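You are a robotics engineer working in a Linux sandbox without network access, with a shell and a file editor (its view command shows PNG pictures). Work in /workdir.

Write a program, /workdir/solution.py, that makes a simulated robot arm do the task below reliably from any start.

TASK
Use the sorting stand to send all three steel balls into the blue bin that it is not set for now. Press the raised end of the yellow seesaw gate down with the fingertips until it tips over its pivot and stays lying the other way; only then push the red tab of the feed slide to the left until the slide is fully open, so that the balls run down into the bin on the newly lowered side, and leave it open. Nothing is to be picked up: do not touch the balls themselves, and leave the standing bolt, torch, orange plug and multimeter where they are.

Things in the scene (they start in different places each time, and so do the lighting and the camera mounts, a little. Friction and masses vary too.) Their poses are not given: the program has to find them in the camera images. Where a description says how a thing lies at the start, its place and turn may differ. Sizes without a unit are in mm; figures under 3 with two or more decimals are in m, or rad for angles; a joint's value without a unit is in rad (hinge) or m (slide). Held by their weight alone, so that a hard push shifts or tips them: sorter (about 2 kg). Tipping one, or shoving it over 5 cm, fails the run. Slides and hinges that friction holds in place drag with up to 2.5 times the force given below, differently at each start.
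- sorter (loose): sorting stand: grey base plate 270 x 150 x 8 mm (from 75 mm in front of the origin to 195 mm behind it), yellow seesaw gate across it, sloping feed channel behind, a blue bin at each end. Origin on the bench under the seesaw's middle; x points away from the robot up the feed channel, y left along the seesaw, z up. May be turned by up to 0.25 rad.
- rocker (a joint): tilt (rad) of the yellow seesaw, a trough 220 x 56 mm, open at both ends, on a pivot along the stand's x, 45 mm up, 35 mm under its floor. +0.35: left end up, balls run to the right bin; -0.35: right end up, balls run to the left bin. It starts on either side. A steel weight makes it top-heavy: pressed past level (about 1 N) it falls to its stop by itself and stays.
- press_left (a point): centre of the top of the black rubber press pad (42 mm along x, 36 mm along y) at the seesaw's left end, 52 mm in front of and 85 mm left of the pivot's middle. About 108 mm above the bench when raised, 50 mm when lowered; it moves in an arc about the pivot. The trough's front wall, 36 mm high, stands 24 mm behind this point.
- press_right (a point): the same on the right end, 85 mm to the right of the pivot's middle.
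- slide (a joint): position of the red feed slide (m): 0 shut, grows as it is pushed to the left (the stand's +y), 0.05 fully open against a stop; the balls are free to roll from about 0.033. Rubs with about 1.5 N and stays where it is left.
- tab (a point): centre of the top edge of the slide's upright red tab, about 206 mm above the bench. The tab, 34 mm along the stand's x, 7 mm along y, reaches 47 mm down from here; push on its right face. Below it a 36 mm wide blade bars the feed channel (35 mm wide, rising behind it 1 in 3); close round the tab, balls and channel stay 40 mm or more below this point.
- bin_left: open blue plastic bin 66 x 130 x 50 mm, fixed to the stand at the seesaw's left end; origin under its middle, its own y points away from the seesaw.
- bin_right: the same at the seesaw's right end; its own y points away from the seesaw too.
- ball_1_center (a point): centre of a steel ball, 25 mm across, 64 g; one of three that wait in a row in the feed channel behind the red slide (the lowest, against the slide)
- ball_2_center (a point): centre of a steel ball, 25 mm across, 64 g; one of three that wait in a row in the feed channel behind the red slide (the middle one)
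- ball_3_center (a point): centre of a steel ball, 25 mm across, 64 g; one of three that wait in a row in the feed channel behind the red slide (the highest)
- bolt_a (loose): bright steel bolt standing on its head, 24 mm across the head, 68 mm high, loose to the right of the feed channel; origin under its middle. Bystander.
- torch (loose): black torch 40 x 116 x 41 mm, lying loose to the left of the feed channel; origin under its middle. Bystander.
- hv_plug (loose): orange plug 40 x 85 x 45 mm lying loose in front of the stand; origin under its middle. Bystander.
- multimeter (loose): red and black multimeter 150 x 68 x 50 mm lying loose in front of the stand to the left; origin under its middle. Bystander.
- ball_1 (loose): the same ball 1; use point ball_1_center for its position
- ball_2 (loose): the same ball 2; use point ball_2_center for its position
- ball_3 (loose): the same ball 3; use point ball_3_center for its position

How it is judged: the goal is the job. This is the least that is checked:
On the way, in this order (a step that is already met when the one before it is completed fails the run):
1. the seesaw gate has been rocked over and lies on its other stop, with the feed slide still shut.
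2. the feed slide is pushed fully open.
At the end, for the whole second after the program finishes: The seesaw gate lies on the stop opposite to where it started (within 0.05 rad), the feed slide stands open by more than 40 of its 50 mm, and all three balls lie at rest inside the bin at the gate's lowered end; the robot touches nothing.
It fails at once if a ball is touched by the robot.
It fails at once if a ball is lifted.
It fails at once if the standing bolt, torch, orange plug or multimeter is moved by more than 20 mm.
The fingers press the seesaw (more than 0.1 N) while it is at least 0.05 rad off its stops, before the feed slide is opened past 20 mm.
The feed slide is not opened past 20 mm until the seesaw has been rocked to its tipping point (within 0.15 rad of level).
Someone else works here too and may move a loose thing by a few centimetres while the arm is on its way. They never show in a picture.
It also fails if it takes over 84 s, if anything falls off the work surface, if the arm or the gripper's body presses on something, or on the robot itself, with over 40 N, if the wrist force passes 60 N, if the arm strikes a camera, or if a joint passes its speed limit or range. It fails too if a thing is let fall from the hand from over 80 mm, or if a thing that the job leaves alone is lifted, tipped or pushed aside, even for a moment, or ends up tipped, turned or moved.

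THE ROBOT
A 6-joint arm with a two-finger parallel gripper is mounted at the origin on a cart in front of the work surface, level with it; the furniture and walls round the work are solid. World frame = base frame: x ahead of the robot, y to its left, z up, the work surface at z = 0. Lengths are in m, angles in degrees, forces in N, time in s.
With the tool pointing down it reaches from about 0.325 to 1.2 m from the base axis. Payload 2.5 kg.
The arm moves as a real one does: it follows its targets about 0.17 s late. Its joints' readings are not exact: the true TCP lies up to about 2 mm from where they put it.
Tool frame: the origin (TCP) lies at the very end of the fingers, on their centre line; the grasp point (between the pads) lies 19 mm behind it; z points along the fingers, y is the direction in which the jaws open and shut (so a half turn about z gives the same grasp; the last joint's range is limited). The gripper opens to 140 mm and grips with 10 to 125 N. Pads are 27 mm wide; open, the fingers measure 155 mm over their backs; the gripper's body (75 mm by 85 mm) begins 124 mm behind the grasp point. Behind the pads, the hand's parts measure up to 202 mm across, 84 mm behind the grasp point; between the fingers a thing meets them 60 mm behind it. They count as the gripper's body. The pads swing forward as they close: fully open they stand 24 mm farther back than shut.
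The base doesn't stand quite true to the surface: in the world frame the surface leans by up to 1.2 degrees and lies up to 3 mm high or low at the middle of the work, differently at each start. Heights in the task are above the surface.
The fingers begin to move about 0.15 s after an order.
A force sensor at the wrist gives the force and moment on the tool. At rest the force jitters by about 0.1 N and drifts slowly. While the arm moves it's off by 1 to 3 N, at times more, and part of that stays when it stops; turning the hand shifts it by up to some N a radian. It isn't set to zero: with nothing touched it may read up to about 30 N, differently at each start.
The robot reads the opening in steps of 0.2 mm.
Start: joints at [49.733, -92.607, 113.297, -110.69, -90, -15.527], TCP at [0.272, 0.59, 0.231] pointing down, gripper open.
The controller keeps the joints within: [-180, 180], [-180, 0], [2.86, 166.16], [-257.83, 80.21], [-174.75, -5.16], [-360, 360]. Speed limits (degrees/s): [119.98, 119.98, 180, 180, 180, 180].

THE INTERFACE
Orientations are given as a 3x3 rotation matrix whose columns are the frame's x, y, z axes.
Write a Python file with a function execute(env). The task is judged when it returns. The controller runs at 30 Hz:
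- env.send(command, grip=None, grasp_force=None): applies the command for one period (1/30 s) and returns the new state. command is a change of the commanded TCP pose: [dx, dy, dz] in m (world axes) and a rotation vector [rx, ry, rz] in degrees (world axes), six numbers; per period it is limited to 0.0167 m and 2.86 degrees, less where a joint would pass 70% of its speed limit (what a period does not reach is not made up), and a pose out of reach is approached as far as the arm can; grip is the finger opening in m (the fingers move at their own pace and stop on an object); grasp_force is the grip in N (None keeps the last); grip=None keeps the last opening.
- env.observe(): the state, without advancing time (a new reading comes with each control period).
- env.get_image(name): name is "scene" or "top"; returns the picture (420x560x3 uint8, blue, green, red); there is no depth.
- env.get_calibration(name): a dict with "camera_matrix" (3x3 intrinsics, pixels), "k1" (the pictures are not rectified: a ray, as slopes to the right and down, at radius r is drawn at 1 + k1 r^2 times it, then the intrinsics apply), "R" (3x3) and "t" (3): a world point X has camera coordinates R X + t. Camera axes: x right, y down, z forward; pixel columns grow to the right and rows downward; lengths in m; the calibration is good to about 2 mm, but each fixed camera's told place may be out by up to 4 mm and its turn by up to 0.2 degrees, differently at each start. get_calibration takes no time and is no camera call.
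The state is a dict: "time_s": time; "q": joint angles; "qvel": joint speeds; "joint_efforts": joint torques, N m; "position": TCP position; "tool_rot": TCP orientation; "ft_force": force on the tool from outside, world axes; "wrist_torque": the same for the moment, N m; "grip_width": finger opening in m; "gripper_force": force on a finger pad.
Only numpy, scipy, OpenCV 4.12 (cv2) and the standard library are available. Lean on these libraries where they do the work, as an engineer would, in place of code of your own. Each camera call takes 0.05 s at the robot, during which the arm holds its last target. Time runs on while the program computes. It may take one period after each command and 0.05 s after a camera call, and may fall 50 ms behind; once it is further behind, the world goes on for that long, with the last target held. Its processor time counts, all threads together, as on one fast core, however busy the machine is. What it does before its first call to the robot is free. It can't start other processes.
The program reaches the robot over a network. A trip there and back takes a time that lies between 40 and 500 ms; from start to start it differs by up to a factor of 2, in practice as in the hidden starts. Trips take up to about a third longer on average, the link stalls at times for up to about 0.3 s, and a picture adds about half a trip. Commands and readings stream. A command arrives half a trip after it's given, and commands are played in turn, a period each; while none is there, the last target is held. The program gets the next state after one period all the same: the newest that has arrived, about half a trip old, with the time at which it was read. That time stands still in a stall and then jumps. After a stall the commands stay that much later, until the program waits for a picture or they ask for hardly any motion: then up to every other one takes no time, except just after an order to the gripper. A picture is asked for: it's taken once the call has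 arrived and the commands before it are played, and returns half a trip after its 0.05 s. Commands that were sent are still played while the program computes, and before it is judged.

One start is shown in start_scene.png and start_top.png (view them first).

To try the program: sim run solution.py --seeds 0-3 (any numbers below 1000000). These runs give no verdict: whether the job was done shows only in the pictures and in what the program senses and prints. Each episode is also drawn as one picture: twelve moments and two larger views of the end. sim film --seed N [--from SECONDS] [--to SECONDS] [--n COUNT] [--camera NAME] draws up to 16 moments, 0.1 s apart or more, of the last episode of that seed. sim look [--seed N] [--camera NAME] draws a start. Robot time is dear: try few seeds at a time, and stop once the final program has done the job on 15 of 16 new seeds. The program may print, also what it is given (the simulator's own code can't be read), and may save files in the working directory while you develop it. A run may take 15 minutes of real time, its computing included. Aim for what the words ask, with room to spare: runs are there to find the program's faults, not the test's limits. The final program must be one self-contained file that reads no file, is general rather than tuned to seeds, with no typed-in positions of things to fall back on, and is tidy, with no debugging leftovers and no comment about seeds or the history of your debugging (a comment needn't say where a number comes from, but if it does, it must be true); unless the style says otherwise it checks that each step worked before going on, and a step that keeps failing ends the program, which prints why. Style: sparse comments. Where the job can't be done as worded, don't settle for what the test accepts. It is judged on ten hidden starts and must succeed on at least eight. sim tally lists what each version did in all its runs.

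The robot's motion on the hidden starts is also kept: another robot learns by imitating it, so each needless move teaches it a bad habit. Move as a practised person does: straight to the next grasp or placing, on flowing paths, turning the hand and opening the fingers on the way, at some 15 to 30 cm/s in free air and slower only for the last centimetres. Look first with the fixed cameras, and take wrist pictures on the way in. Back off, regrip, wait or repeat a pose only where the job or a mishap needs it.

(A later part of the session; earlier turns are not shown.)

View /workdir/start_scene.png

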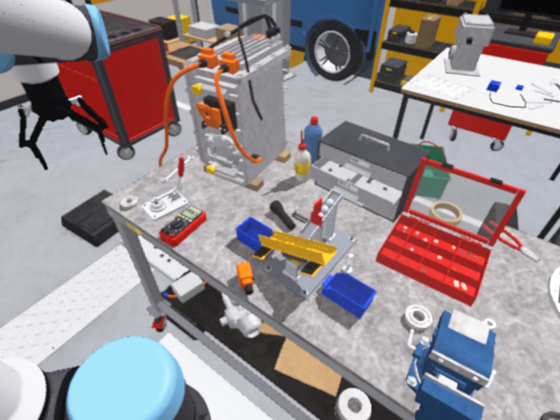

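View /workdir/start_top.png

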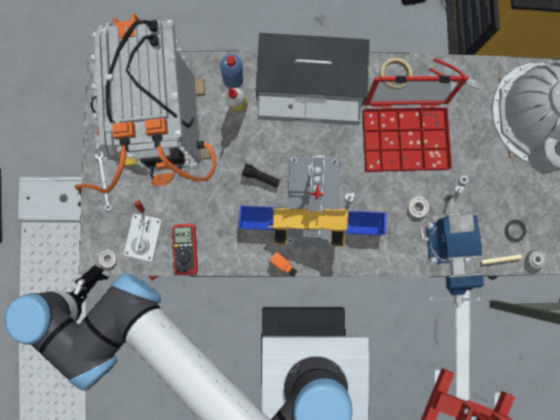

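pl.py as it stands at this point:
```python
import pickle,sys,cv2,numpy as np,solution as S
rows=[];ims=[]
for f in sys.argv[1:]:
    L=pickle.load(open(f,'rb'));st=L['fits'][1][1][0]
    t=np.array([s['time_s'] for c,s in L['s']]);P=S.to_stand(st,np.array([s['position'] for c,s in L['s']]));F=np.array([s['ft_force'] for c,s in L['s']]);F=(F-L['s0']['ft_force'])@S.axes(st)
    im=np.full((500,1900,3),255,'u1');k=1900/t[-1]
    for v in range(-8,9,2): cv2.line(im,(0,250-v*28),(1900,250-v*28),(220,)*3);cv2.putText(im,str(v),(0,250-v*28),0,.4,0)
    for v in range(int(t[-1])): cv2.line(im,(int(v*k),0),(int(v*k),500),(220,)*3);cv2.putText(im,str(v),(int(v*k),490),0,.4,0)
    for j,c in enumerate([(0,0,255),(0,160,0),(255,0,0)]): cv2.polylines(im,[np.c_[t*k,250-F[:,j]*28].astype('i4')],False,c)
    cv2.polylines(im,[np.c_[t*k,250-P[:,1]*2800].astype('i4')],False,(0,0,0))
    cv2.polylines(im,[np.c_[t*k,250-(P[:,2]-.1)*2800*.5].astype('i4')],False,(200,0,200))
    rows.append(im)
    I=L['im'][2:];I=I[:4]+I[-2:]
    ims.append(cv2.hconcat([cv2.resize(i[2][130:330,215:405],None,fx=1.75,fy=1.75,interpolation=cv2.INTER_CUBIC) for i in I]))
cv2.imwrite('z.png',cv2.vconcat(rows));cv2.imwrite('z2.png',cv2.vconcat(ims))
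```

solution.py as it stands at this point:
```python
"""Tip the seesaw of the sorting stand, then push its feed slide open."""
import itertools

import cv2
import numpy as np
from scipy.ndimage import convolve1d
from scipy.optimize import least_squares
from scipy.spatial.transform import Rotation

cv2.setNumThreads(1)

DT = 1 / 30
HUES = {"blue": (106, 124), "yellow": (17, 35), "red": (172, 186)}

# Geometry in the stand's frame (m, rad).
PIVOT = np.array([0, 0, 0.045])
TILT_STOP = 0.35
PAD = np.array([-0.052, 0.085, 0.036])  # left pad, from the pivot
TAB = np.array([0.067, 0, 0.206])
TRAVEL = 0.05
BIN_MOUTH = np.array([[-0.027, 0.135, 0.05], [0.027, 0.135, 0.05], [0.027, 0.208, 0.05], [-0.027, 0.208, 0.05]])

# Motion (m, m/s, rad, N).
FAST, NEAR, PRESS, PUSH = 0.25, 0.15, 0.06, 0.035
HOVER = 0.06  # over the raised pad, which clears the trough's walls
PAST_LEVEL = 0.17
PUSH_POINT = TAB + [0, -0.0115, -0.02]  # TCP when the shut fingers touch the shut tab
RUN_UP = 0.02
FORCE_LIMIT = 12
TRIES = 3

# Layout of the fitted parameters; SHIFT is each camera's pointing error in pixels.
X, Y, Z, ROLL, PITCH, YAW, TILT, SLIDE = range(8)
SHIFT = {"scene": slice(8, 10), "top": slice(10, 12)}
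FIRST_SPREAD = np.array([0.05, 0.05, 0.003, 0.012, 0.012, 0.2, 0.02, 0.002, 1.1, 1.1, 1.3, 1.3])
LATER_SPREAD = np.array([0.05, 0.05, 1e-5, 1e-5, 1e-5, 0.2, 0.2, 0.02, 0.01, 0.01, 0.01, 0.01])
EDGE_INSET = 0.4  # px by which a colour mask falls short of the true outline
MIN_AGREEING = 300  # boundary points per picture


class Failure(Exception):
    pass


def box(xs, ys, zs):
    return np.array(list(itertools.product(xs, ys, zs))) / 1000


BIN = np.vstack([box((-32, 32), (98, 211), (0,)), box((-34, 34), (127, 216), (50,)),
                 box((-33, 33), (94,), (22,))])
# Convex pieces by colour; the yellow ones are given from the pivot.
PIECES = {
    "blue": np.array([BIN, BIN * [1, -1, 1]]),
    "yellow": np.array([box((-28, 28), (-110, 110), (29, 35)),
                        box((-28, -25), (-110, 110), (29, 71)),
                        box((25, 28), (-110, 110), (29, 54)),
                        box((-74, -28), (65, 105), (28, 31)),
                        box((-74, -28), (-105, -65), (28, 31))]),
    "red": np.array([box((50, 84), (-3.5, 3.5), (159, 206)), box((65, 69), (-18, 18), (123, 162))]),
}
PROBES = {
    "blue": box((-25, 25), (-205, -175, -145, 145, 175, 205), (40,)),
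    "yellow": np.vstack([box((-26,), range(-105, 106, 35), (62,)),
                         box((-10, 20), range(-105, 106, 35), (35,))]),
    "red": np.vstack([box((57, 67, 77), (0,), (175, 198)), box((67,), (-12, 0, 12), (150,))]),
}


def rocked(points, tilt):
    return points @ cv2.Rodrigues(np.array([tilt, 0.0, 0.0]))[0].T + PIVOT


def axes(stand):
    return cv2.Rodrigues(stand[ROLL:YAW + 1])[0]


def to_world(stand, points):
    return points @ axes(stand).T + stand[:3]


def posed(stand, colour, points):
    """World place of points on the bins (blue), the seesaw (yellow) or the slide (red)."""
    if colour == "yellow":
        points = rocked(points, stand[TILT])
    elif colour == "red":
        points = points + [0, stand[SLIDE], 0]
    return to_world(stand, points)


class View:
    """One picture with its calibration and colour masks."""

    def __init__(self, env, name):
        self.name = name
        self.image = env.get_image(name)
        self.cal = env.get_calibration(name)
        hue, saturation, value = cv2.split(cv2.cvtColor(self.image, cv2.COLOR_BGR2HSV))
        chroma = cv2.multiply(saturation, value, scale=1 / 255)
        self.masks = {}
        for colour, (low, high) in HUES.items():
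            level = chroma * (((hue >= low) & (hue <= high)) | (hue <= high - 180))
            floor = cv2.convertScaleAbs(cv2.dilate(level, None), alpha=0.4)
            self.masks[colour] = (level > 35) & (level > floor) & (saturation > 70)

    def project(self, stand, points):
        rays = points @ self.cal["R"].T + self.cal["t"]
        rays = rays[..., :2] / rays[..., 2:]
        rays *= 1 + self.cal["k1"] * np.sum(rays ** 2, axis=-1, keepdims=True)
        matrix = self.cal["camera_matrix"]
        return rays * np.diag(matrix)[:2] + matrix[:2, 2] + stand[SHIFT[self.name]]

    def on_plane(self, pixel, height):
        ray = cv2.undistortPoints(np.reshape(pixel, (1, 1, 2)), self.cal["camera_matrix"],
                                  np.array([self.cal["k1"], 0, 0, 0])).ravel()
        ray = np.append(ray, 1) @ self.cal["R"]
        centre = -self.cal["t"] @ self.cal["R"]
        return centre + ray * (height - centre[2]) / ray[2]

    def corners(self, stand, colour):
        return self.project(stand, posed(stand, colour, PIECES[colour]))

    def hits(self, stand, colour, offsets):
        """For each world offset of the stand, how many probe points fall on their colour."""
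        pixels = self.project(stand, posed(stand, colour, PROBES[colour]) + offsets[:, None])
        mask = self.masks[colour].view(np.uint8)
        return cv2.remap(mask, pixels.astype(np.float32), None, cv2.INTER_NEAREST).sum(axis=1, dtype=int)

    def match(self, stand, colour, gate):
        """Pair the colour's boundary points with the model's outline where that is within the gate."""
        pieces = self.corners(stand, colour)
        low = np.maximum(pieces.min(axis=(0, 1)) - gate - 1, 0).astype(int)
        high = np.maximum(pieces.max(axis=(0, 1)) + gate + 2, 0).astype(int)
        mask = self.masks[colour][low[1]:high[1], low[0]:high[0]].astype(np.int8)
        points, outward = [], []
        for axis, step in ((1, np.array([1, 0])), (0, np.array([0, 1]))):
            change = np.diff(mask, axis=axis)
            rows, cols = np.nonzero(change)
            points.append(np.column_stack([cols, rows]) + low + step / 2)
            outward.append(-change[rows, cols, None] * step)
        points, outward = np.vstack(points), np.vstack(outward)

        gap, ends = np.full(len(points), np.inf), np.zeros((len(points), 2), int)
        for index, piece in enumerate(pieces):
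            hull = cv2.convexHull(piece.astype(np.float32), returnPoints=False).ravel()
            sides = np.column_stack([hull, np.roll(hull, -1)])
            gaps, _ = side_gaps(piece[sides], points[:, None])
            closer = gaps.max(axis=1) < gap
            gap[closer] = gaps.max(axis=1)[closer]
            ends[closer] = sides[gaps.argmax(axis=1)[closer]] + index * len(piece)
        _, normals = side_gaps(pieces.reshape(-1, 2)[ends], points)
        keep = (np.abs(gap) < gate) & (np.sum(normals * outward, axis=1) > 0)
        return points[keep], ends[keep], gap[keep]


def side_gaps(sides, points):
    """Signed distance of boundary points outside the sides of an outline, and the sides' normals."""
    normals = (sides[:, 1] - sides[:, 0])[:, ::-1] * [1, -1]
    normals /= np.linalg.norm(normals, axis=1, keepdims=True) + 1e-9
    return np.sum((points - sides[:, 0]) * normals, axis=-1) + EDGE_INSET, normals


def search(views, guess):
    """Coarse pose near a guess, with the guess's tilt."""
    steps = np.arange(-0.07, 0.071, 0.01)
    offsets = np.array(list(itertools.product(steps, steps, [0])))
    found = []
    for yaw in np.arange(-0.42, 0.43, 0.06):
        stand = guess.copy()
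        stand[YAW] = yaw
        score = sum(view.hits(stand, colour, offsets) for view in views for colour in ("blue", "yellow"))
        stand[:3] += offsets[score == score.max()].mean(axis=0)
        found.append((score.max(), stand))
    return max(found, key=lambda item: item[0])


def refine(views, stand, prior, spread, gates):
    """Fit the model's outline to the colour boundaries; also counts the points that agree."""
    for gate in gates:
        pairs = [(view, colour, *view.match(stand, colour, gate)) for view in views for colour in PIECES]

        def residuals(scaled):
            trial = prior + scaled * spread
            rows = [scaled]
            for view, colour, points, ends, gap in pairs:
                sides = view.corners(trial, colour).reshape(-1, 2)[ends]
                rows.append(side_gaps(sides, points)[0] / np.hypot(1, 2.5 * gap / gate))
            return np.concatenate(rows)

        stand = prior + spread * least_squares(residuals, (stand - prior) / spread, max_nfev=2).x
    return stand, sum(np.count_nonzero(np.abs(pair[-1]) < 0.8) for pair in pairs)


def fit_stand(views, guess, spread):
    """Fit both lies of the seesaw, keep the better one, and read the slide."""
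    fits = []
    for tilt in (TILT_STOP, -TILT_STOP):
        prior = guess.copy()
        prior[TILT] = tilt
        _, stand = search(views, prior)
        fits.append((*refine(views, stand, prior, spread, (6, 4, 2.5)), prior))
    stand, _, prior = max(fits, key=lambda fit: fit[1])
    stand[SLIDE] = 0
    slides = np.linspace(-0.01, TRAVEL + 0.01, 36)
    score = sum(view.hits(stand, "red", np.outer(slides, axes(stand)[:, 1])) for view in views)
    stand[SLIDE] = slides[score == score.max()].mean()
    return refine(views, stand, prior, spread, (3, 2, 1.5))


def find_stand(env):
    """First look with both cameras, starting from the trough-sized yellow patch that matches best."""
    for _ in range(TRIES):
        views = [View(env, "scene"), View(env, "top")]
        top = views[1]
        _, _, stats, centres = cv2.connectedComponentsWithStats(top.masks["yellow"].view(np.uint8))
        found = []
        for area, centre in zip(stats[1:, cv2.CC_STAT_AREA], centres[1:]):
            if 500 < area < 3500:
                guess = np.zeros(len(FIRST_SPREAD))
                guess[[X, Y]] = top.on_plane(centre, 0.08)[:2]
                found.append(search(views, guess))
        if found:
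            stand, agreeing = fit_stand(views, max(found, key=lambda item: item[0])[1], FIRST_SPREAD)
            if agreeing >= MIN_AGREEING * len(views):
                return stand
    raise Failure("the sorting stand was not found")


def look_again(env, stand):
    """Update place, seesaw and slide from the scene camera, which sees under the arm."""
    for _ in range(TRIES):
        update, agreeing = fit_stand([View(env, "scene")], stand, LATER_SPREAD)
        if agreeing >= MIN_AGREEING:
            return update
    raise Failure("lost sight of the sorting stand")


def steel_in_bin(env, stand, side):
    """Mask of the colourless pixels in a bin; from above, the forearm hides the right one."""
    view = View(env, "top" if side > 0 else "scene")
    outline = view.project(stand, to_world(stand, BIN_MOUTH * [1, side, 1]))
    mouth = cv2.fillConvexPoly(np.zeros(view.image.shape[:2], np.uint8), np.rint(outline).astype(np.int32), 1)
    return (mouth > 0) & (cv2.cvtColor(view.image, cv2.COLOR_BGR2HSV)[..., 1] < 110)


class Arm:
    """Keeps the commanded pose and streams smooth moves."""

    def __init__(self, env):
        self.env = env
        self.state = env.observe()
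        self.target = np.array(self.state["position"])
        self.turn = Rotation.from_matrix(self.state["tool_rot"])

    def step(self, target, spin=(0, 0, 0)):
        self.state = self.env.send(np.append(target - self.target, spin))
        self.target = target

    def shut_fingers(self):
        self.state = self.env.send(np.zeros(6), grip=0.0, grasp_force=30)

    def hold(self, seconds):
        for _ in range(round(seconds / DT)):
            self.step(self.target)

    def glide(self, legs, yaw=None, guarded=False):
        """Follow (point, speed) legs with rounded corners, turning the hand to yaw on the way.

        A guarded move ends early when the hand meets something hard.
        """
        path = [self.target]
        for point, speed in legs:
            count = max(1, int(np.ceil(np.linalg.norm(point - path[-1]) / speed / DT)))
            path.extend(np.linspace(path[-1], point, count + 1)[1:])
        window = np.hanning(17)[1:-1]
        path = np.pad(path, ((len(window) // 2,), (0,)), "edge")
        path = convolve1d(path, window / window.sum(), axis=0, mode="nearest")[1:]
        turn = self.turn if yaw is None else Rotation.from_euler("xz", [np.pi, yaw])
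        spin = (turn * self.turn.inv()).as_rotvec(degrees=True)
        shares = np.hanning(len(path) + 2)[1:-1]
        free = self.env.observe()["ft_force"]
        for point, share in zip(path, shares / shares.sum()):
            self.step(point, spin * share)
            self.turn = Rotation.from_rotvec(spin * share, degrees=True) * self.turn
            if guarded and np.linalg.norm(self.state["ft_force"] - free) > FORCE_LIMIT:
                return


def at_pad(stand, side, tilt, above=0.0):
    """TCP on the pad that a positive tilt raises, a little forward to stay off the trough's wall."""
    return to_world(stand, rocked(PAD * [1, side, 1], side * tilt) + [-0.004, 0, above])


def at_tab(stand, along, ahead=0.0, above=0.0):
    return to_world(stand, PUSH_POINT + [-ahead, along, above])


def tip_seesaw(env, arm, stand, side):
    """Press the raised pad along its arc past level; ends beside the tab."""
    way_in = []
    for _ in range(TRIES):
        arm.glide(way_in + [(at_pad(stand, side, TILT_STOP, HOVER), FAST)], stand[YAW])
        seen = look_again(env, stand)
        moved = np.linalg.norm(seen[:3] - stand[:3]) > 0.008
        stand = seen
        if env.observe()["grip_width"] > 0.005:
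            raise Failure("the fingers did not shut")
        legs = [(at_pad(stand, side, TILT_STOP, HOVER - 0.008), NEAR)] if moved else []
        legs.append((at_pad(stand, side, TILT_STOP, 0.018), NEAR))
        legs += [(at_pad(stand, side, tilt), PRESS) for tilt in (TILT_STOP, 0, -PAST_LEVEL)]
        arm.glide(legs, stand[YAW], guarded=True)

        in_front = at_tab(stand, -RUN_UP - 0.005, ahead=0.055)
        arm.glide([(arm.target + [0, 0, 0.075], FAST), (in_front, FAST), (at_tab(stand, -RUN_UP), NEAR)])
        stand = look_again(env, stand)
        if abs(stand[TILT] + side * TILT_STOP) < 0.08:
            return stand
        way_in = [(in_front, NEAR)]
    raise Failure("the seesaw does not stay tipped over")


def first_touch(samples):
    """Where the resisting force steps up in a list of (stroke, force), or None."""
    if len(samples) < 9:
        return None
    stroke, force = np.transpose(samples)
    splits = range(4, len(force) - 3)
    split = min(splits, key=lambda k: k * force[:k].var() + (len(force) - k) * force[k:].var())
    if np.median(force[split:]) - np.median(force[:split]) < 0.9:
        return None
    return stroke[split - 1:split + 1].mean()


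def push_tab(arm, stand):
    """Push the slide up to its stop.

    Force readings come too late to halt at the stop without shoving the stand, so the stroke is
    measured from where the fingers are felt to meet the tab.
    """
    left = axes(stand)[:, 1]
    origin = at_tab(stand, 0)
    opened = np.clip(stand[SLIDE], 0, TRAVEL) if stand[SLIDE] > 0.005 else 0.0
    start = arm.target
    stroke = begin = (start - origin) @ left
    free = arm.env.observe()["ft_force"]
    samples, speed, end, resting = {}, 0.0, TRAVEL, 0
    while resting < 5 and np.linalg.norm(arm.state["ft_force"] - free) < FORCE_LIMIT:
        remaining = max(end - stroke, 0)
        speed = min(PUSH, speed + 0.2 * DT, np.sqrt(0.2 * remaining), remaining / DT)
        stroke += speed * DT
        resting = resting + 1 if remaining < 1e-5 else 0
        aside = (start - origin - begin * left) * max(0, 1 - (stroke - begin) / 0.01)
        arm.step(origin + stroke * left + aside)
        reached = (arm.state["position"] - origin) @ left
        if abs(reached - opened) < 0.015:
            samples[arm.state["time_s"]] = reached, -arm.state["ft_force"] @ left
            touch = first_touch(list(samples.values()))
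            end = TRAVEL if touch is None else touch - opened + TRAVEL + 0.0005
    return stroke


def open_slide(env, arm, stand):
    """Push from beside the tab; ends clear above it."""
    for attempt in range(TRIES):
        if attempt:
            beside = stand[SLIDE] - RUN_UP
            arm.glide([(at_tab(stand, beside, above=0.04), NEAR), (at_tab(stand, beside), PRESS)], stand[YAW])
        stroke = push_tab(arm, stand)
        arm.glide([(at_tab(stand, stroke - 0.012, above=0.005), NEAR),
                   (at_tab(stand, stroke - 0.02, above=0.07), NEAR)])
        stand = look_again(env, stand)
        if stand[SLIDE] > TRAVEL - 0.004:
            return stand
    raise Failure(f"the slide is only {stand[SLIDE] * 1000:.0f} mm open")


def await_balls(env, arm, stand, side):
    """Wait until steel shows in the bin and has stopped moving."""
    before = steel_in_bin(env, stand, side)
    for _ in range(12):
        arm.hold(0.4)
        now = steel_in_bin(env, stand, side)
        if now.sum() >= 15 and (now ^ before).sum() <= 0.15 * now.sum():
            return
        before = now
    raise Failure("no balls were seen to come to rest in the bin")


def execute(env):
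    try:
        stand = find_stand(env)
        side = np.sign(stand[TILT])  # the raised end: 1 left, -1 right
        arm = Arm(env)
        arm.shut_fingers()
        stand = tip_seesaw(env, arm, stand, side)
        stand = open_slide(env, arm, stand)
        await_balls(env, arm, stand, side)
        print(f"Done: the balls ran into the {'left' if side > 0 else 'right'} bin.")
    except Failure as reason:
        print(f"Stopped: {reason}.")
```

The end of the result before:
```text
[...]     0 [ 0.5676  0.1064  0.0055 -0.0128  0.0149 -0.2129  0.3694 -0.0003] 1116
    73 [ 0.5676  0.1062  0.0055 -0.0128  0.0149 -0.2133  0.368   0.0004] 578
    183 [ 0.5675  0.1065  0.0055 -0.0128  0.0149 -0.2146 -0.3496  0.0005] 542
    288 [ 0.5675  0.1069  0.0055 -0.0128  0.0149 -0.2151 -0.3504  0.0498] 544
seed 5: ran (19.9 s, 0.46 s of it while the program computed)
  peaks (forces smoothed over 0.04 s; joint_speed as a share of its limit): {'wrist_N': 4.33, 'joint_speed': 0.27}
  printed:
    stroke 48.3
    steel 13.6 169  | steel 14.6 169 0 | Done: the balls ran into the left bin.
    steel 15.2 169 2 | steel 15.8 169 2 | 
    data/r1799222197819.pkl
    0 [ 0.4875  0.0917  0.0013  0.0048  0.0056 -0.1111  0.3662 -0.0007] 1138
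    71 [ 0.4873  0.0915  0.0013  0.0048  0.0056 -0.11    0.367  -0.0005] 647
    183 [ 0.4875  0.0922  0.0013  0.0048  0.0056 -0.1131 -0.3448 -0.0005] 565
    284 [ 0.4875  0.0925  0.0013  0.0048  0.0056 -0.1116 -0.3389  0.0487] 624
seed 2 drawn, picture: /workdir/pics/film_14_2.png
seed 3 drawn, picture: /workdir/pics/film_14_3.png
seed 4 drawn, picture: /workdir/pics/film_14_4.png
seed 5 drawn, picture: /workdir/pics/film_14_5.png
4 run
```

```bash
cd /workdir; python3 - <<'E'
s=open('pl.py').read()
s=s.replace("import pickle,sys,cv2,numpy as np,solution as S","import pickle,sys,cv2,numpy as np,solution as S\nS.to_stand=lambda st,p:(p-st[:3])@S.axes(st)")
s=s.replace("I=L['im'][2:];I=I[:4]+I[-2:]","I=L['im'][1:5]+L['im'][-1:]+[(0,0,L['post'][0])]")
s=s.replace("[130:330,215:405],None,fx=1.75,fy=1.75","[140:320,195:415],None,fx=1.5,fy=1.5").replace("cv2.vconcat(rows)","cv2.vconcat(rows[:4])")
open('pl.py','w').write(s)
E
python3 pl.py data/r*
```

View /workdir/z.png

View /workdir/z2.png

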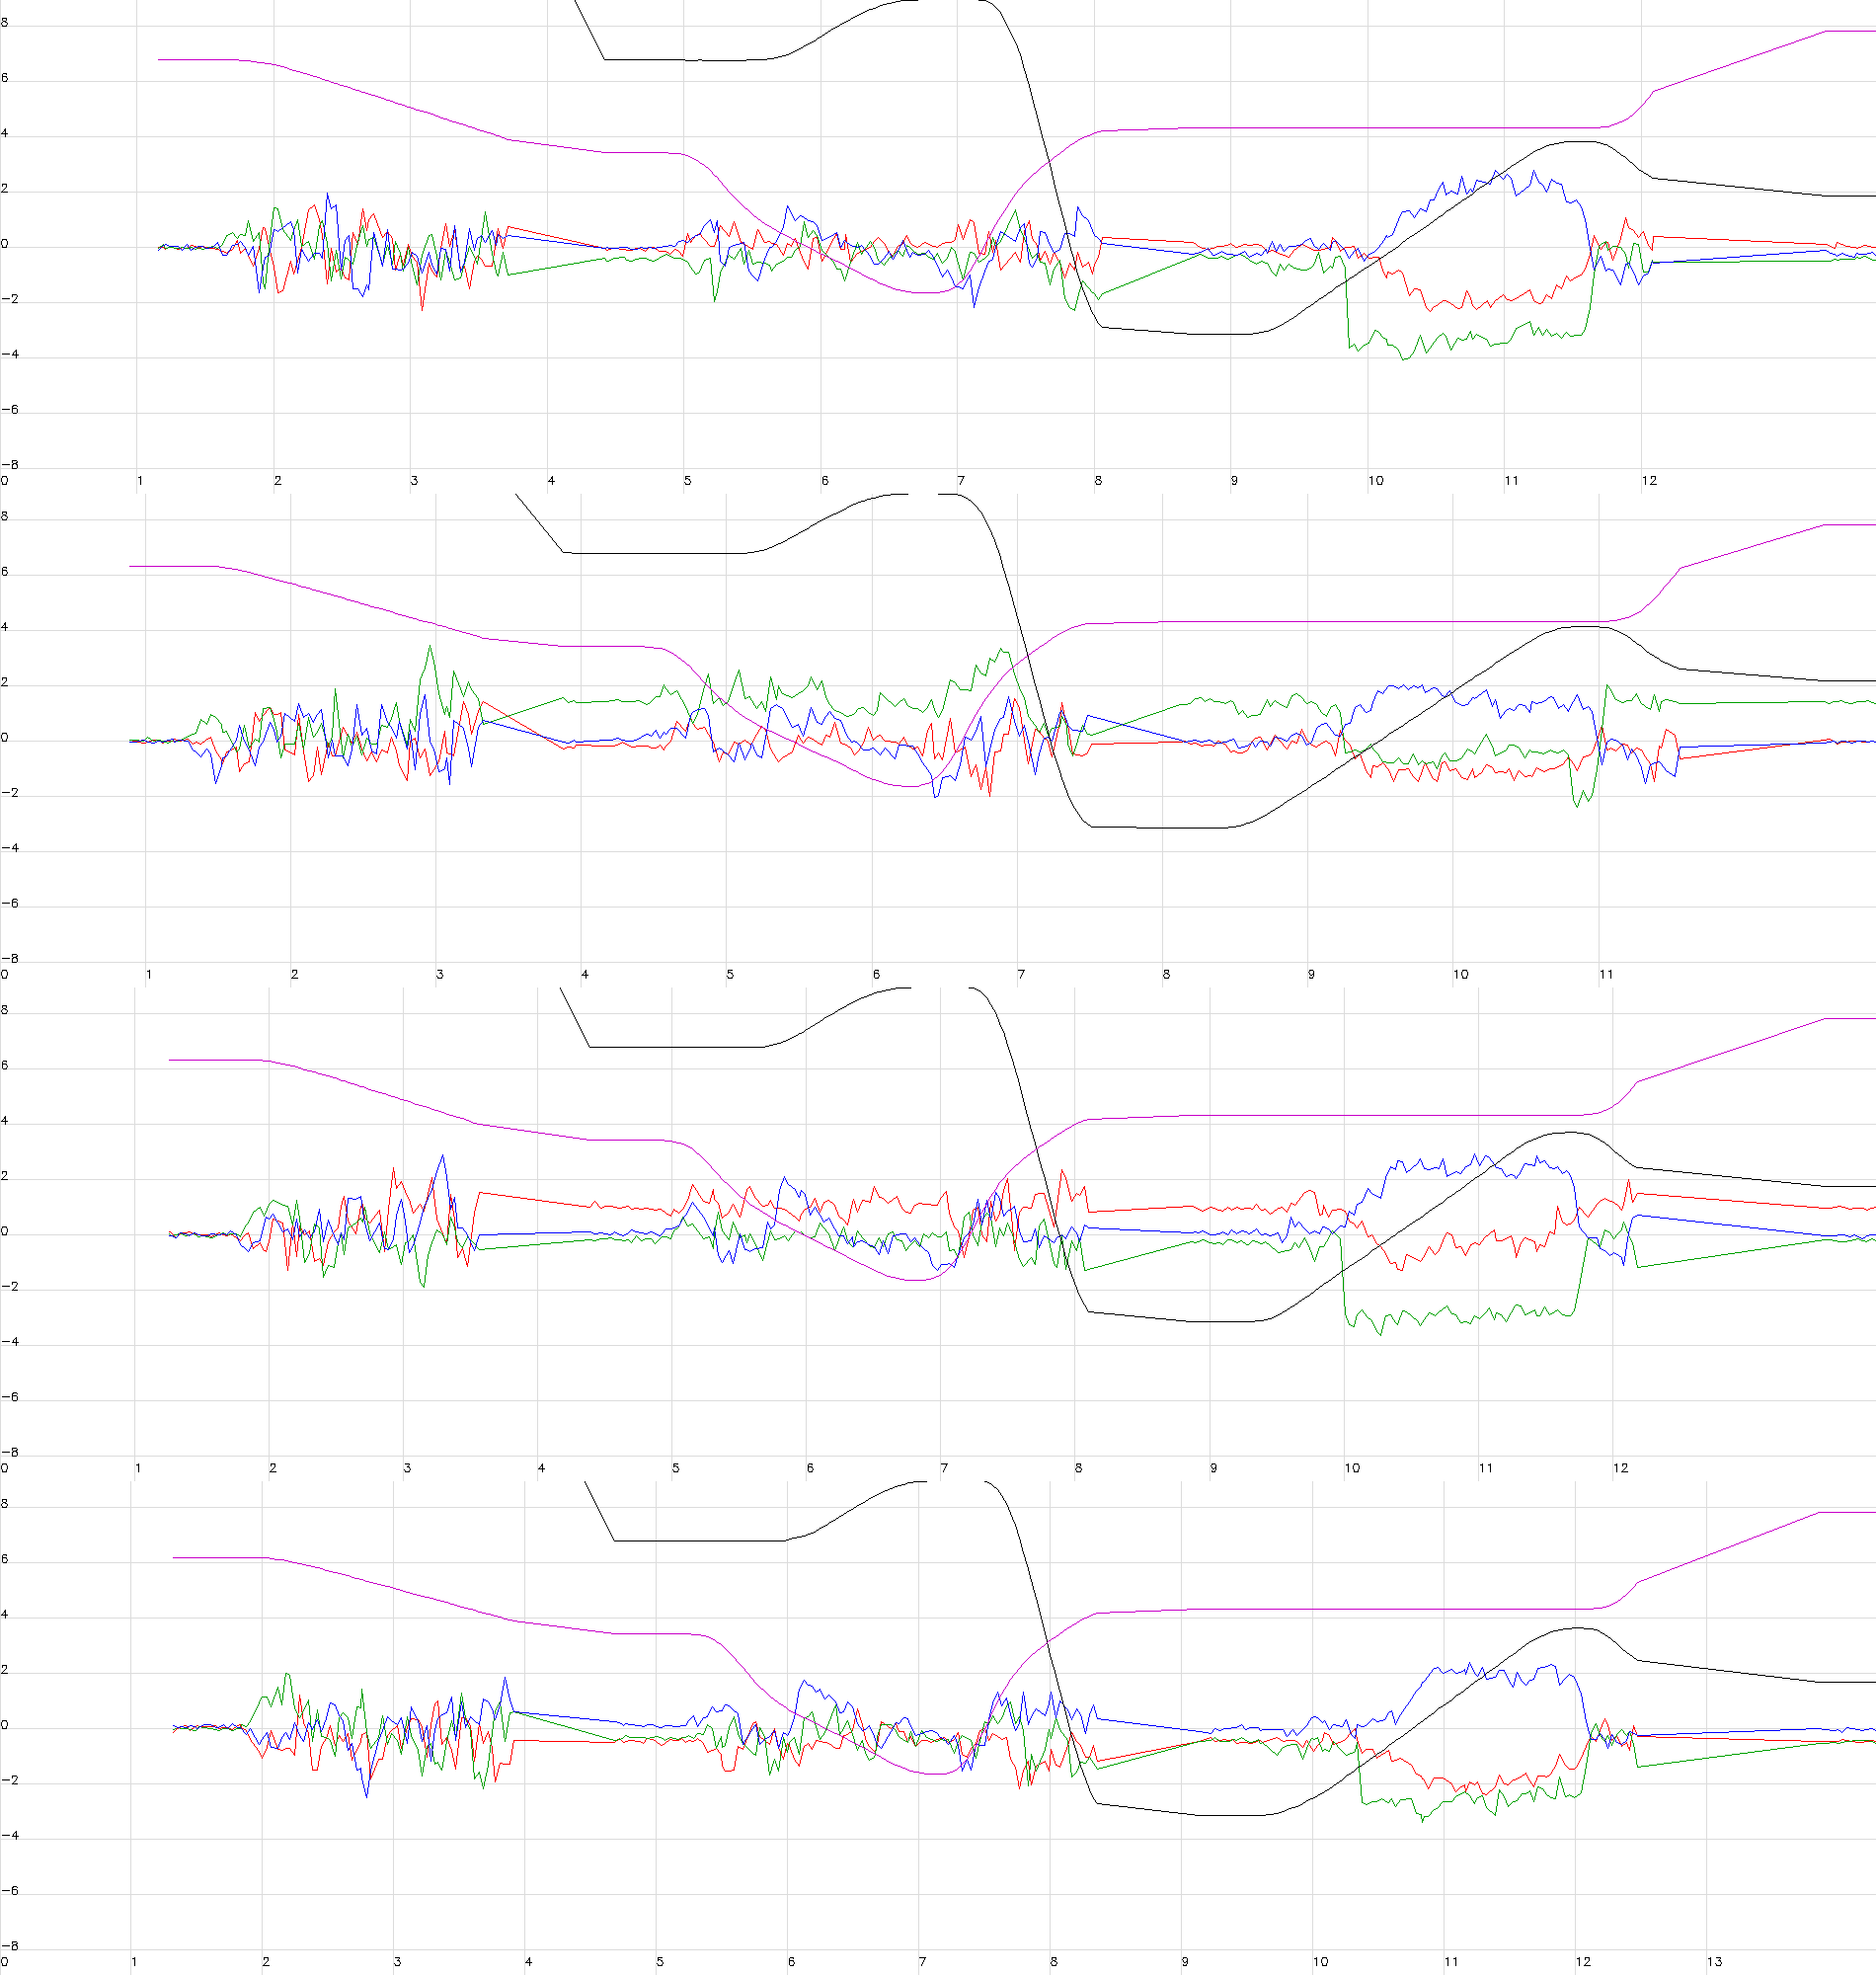

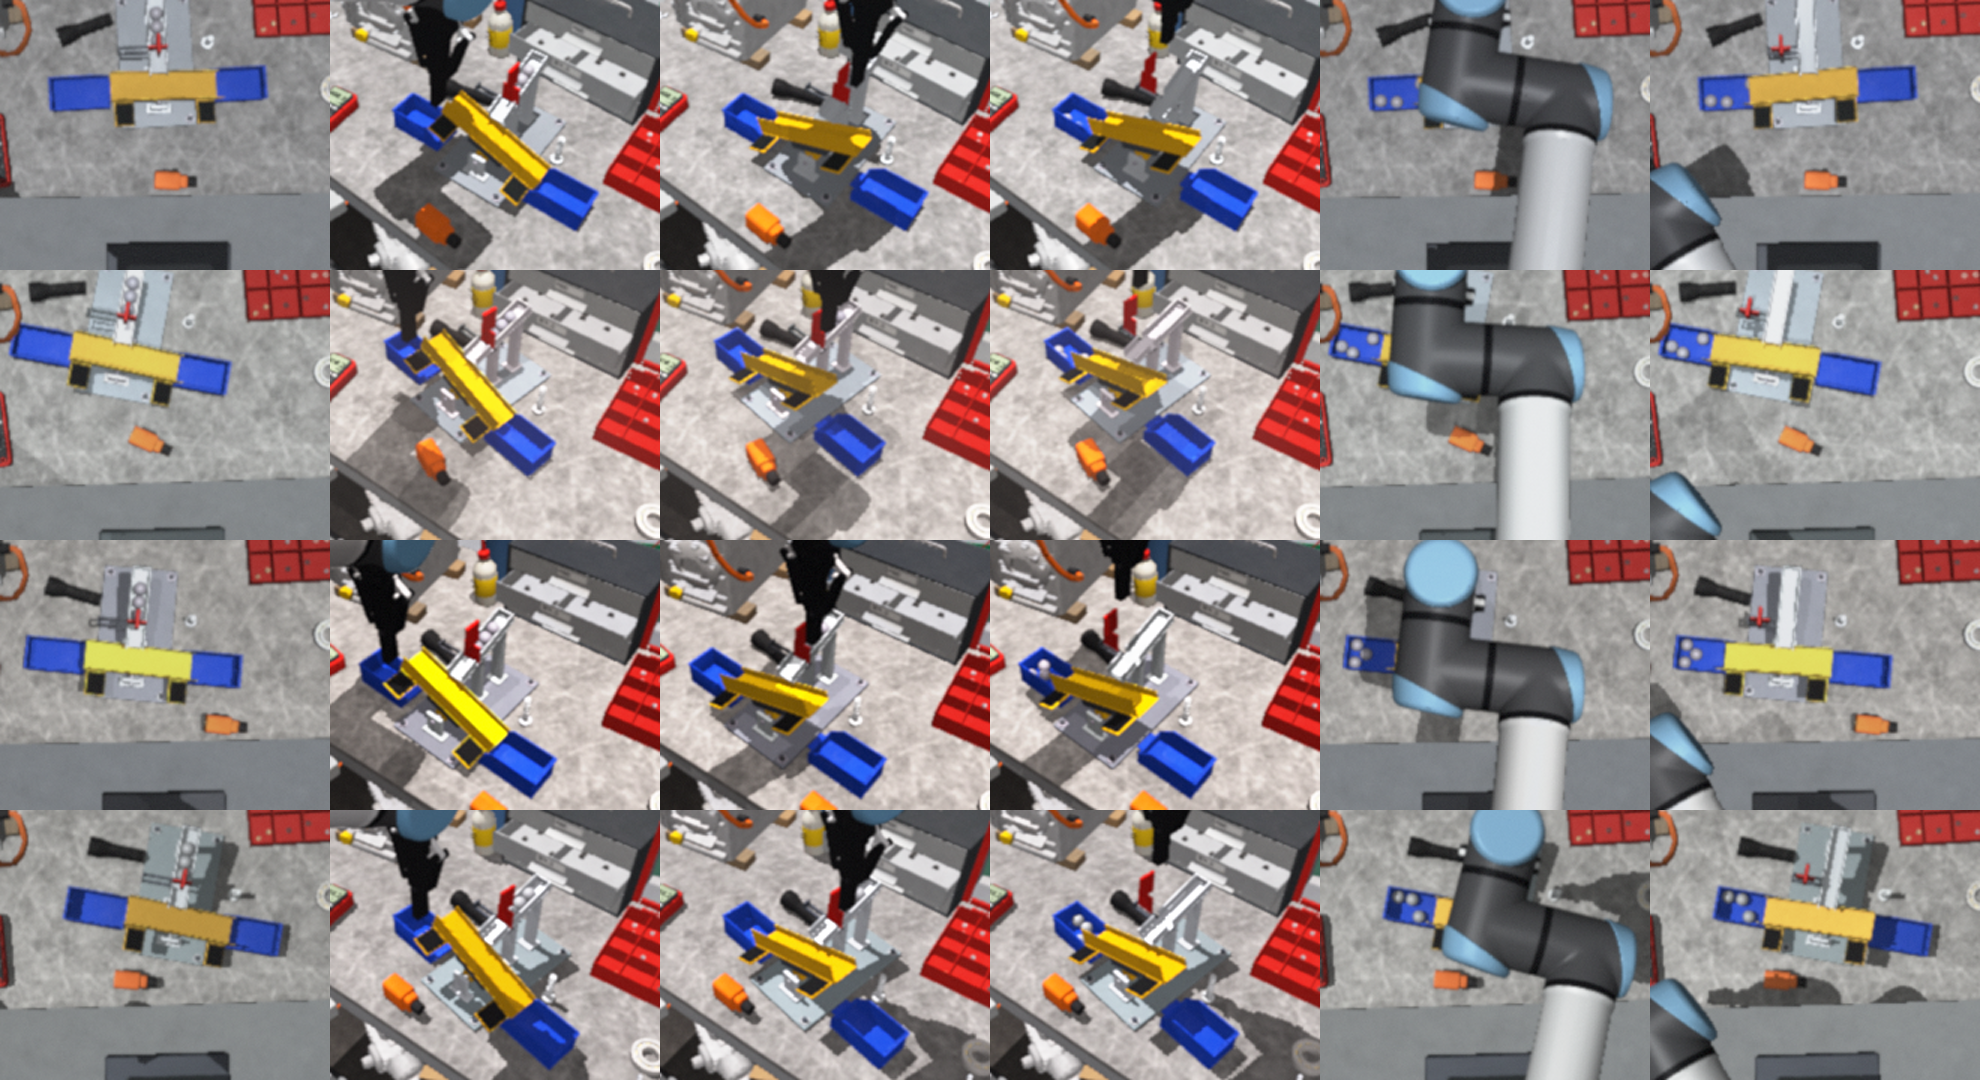

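```bash
cd /workdir; python3 -c "
import pickle,cv2
L=pickle.load(open('data/r1799222195672.pkl','rb'))
a=L['post'][0][160:240,210:310];b=L['im'][4][2][180:260,220:320]
cv2.imwrite('z.png',cv2.resize(cv2.hconcat([a,b]),None,fx=9,fy=9,interpolation=cv2.INTER_CUBIC))"; sim film --seed 3 --from 10.8 --to 13 --n 12 --camera top
```

View /workdir/z.png

```text
picture: /workdir/pics/part_0_3.png
```

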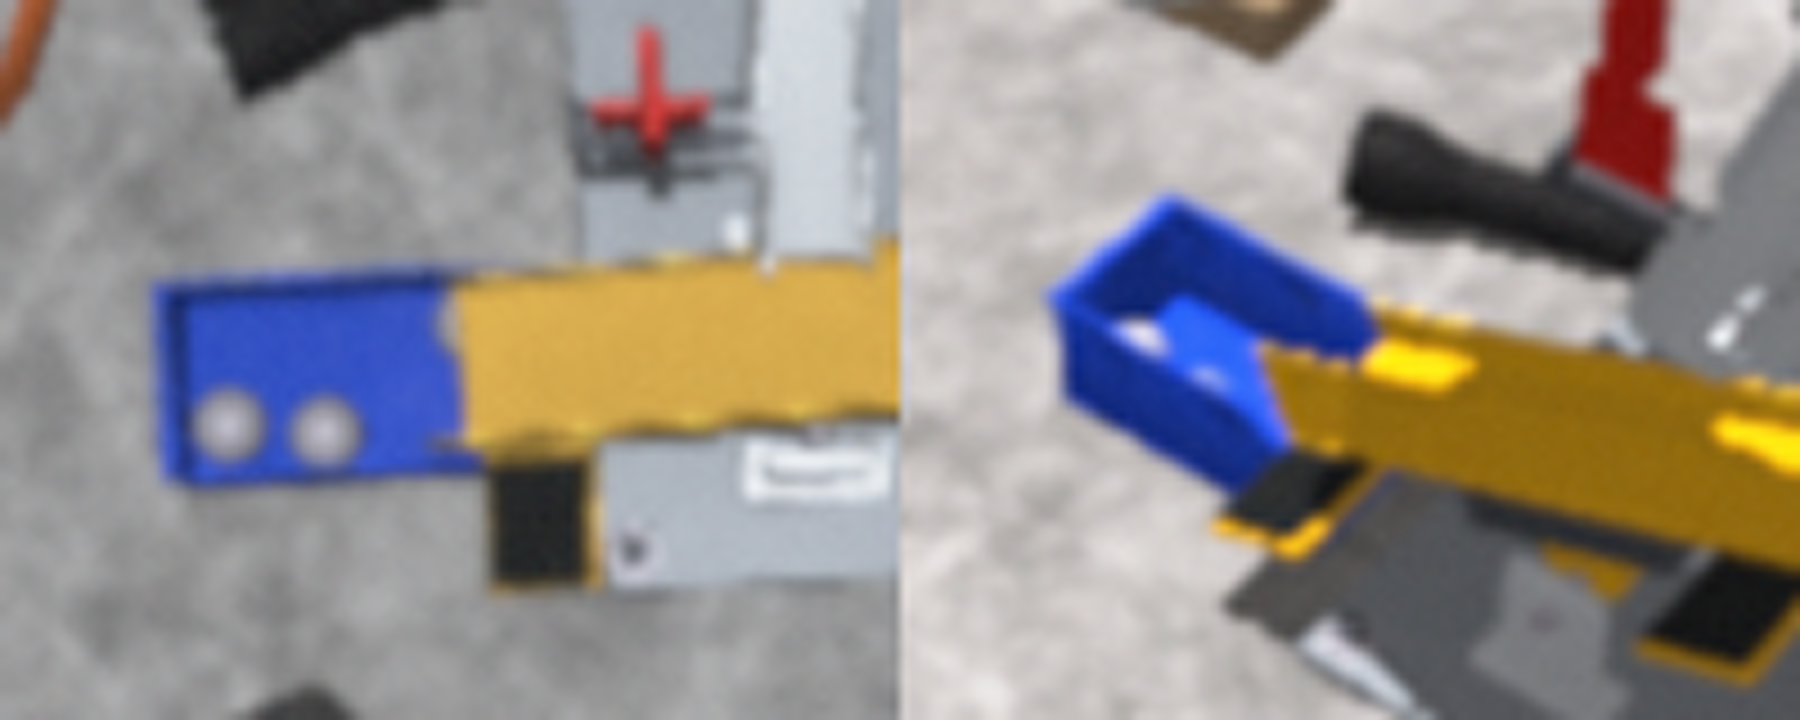

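```bash
cd /workdir; python3 - <<'E'
s=open('solution.py').read()
s=s.replace("touch - opened + TRAVEL + 0.0005","touch - opened + TRAVEL + SEAT")
s=s.replace("RUN_UP = 0.02\n","RUN_UP = 0.02\nSEAT = 0.001  # extra stroke that seats the slide on its stop\n")
s=s.replace('''def tip_seesaw(''','''def is_tipped(stand, side):
    return abs(stand[TILT] + side * TILT_STOP) < 0.08


def tip_seesaw(''').replace("if abs(stand[TILT] + side * TILT_STOP) < 0.08:","if is_tipped(stand, side):")
s=s.replace('''        await_balls(env, arm, stand, side)
''','''        if not is_tipped(stand, side):
            raise Failure("the seesaw has left its stop")
        await_balls(env, arm, stand, side)
''')
s=s.replace('"""TCP on the pad that a positive tilt raises, a little forward to stay off the trough\'s wall."""','"""TCP on one side\'s pad when raised by tilt, a little forward to stay off the trough\'s wall."""')
s=s.replace("opened = np.clip(stand[SLIDE], 0, TRAVEL) if stand[SLIDE] > 0.005 else 0.0","opened = stand[SLIDE] if stand[SLIDE] > 0.005 else 0.0")
s=s.replace('''    start = arm.target
    stroke = begin = (start - origin) @ left
''','''    stroke = (arm.target - origin) @ left
    aside = arm.target - origin - stroke * left
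''').replace('''        aside = (start - origin - begin * left) * max(0, 1 - (stroke - begin) / 0.01)
''','''        aside *= 0.85
''')
s=s.replace('''BIN_MOUTH = np.array([[-0.027, 0.135, 0.05], [0.027, 0.135, 0.05], [0.027, 0.208, 0.05], [-0.027, 0.208, 0.05]])''','''BIN_MOUTH = np.array([[-27, 135, 50], [27, 135, 50], [27, 208, 50], [-27, 208, 50]]) / 1000''')
s=s.replace('''def box(xs, ys, zs):
''','''def box(xs, ys, zs):
    """Grid of points in m from coordinates in mm."""
''')
open('solution.py','w').write(s)
E
cat > fault.txt <<'E'

_fs, _ap, _pt = find_stand, at_pad, push_tab
_n = {'p': 0, 't': 0}
def find_stand(env):
    s = _fs(env); s[:2] += [-0.025, 0.03]; s[YAW] += 0.06; return s
def at_pad(stand, side, tilt, above=0.0):
    if tilt <= 0 and _n['p'] < 2:
        _n['p'] += 1; tilt = 0.2
    return _ap(stand, side, tilt, above)
def push_tab(arm, stand):
    global TRAVEL
    if not _n['t']: TRAVEL = 0.025
    _n['t'] += 1
    r = _pt(arm, stand); TRAVEL = 0.05; return r
E
cat solution.py fault.txt devtail.txt > devf.py; mv data/r* old/; sim run devf.py --seeds 7;  python3 pl.py data/r*
```

View /workdir/z.png

View /workdir/z2.png

```text
seed 7: ran (28.24 s, 0.68 s of it while the program computed)
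  peaks (forces smoothed over 0.04 s; joint_speed as a share of its limit): {'wrist_N': 2.56, 'joint_speed': 0.27}
  printed:
    stroke 24.0
    stroke 48.0
    steel 22.4 53  | steel 23.3 54 1 | Done: the balls ran into the right bin.
    steel 23.7 54 0 | steel 24.2 53 1 | 
    data/r1799222314204.pkl
    0 [ 0.5519  0.0705  0.0013  0.0148 -0.0044 -0.1399 -0.3492  0.    ] 1049
    86 [ 0.552   0.0704  0.0013  0.0148 -0.0044 -0.1439 -0.3516  0.0008] 574
    176 [ 0.5518  0.0704  0.0013  0.0148 -0.0044 -0.1446 -0.3508  0.0006] 557
    212 [ 0.5519  0.0705  0.0013  0.0148 -0.0044 -0.1438 -0.3529  0.0032] 512
    318 [ 0.5517  0.0695  0.0013  0.0148 -0.0044 -0.1422  0.3612  0.0003] 625
    397 [ 0.5518  0.0697  0.0013  0.0148 -0.0044 -0.143   0.3607  0.0265] 658
    517 [ 0.5515  0.0696  0.0013  0.0148 -0.0044 -0.1415  0.3601  0.0505] 644
seed 7 drawn, picture: /workdir/pics/film_15_7.png
1 run
```

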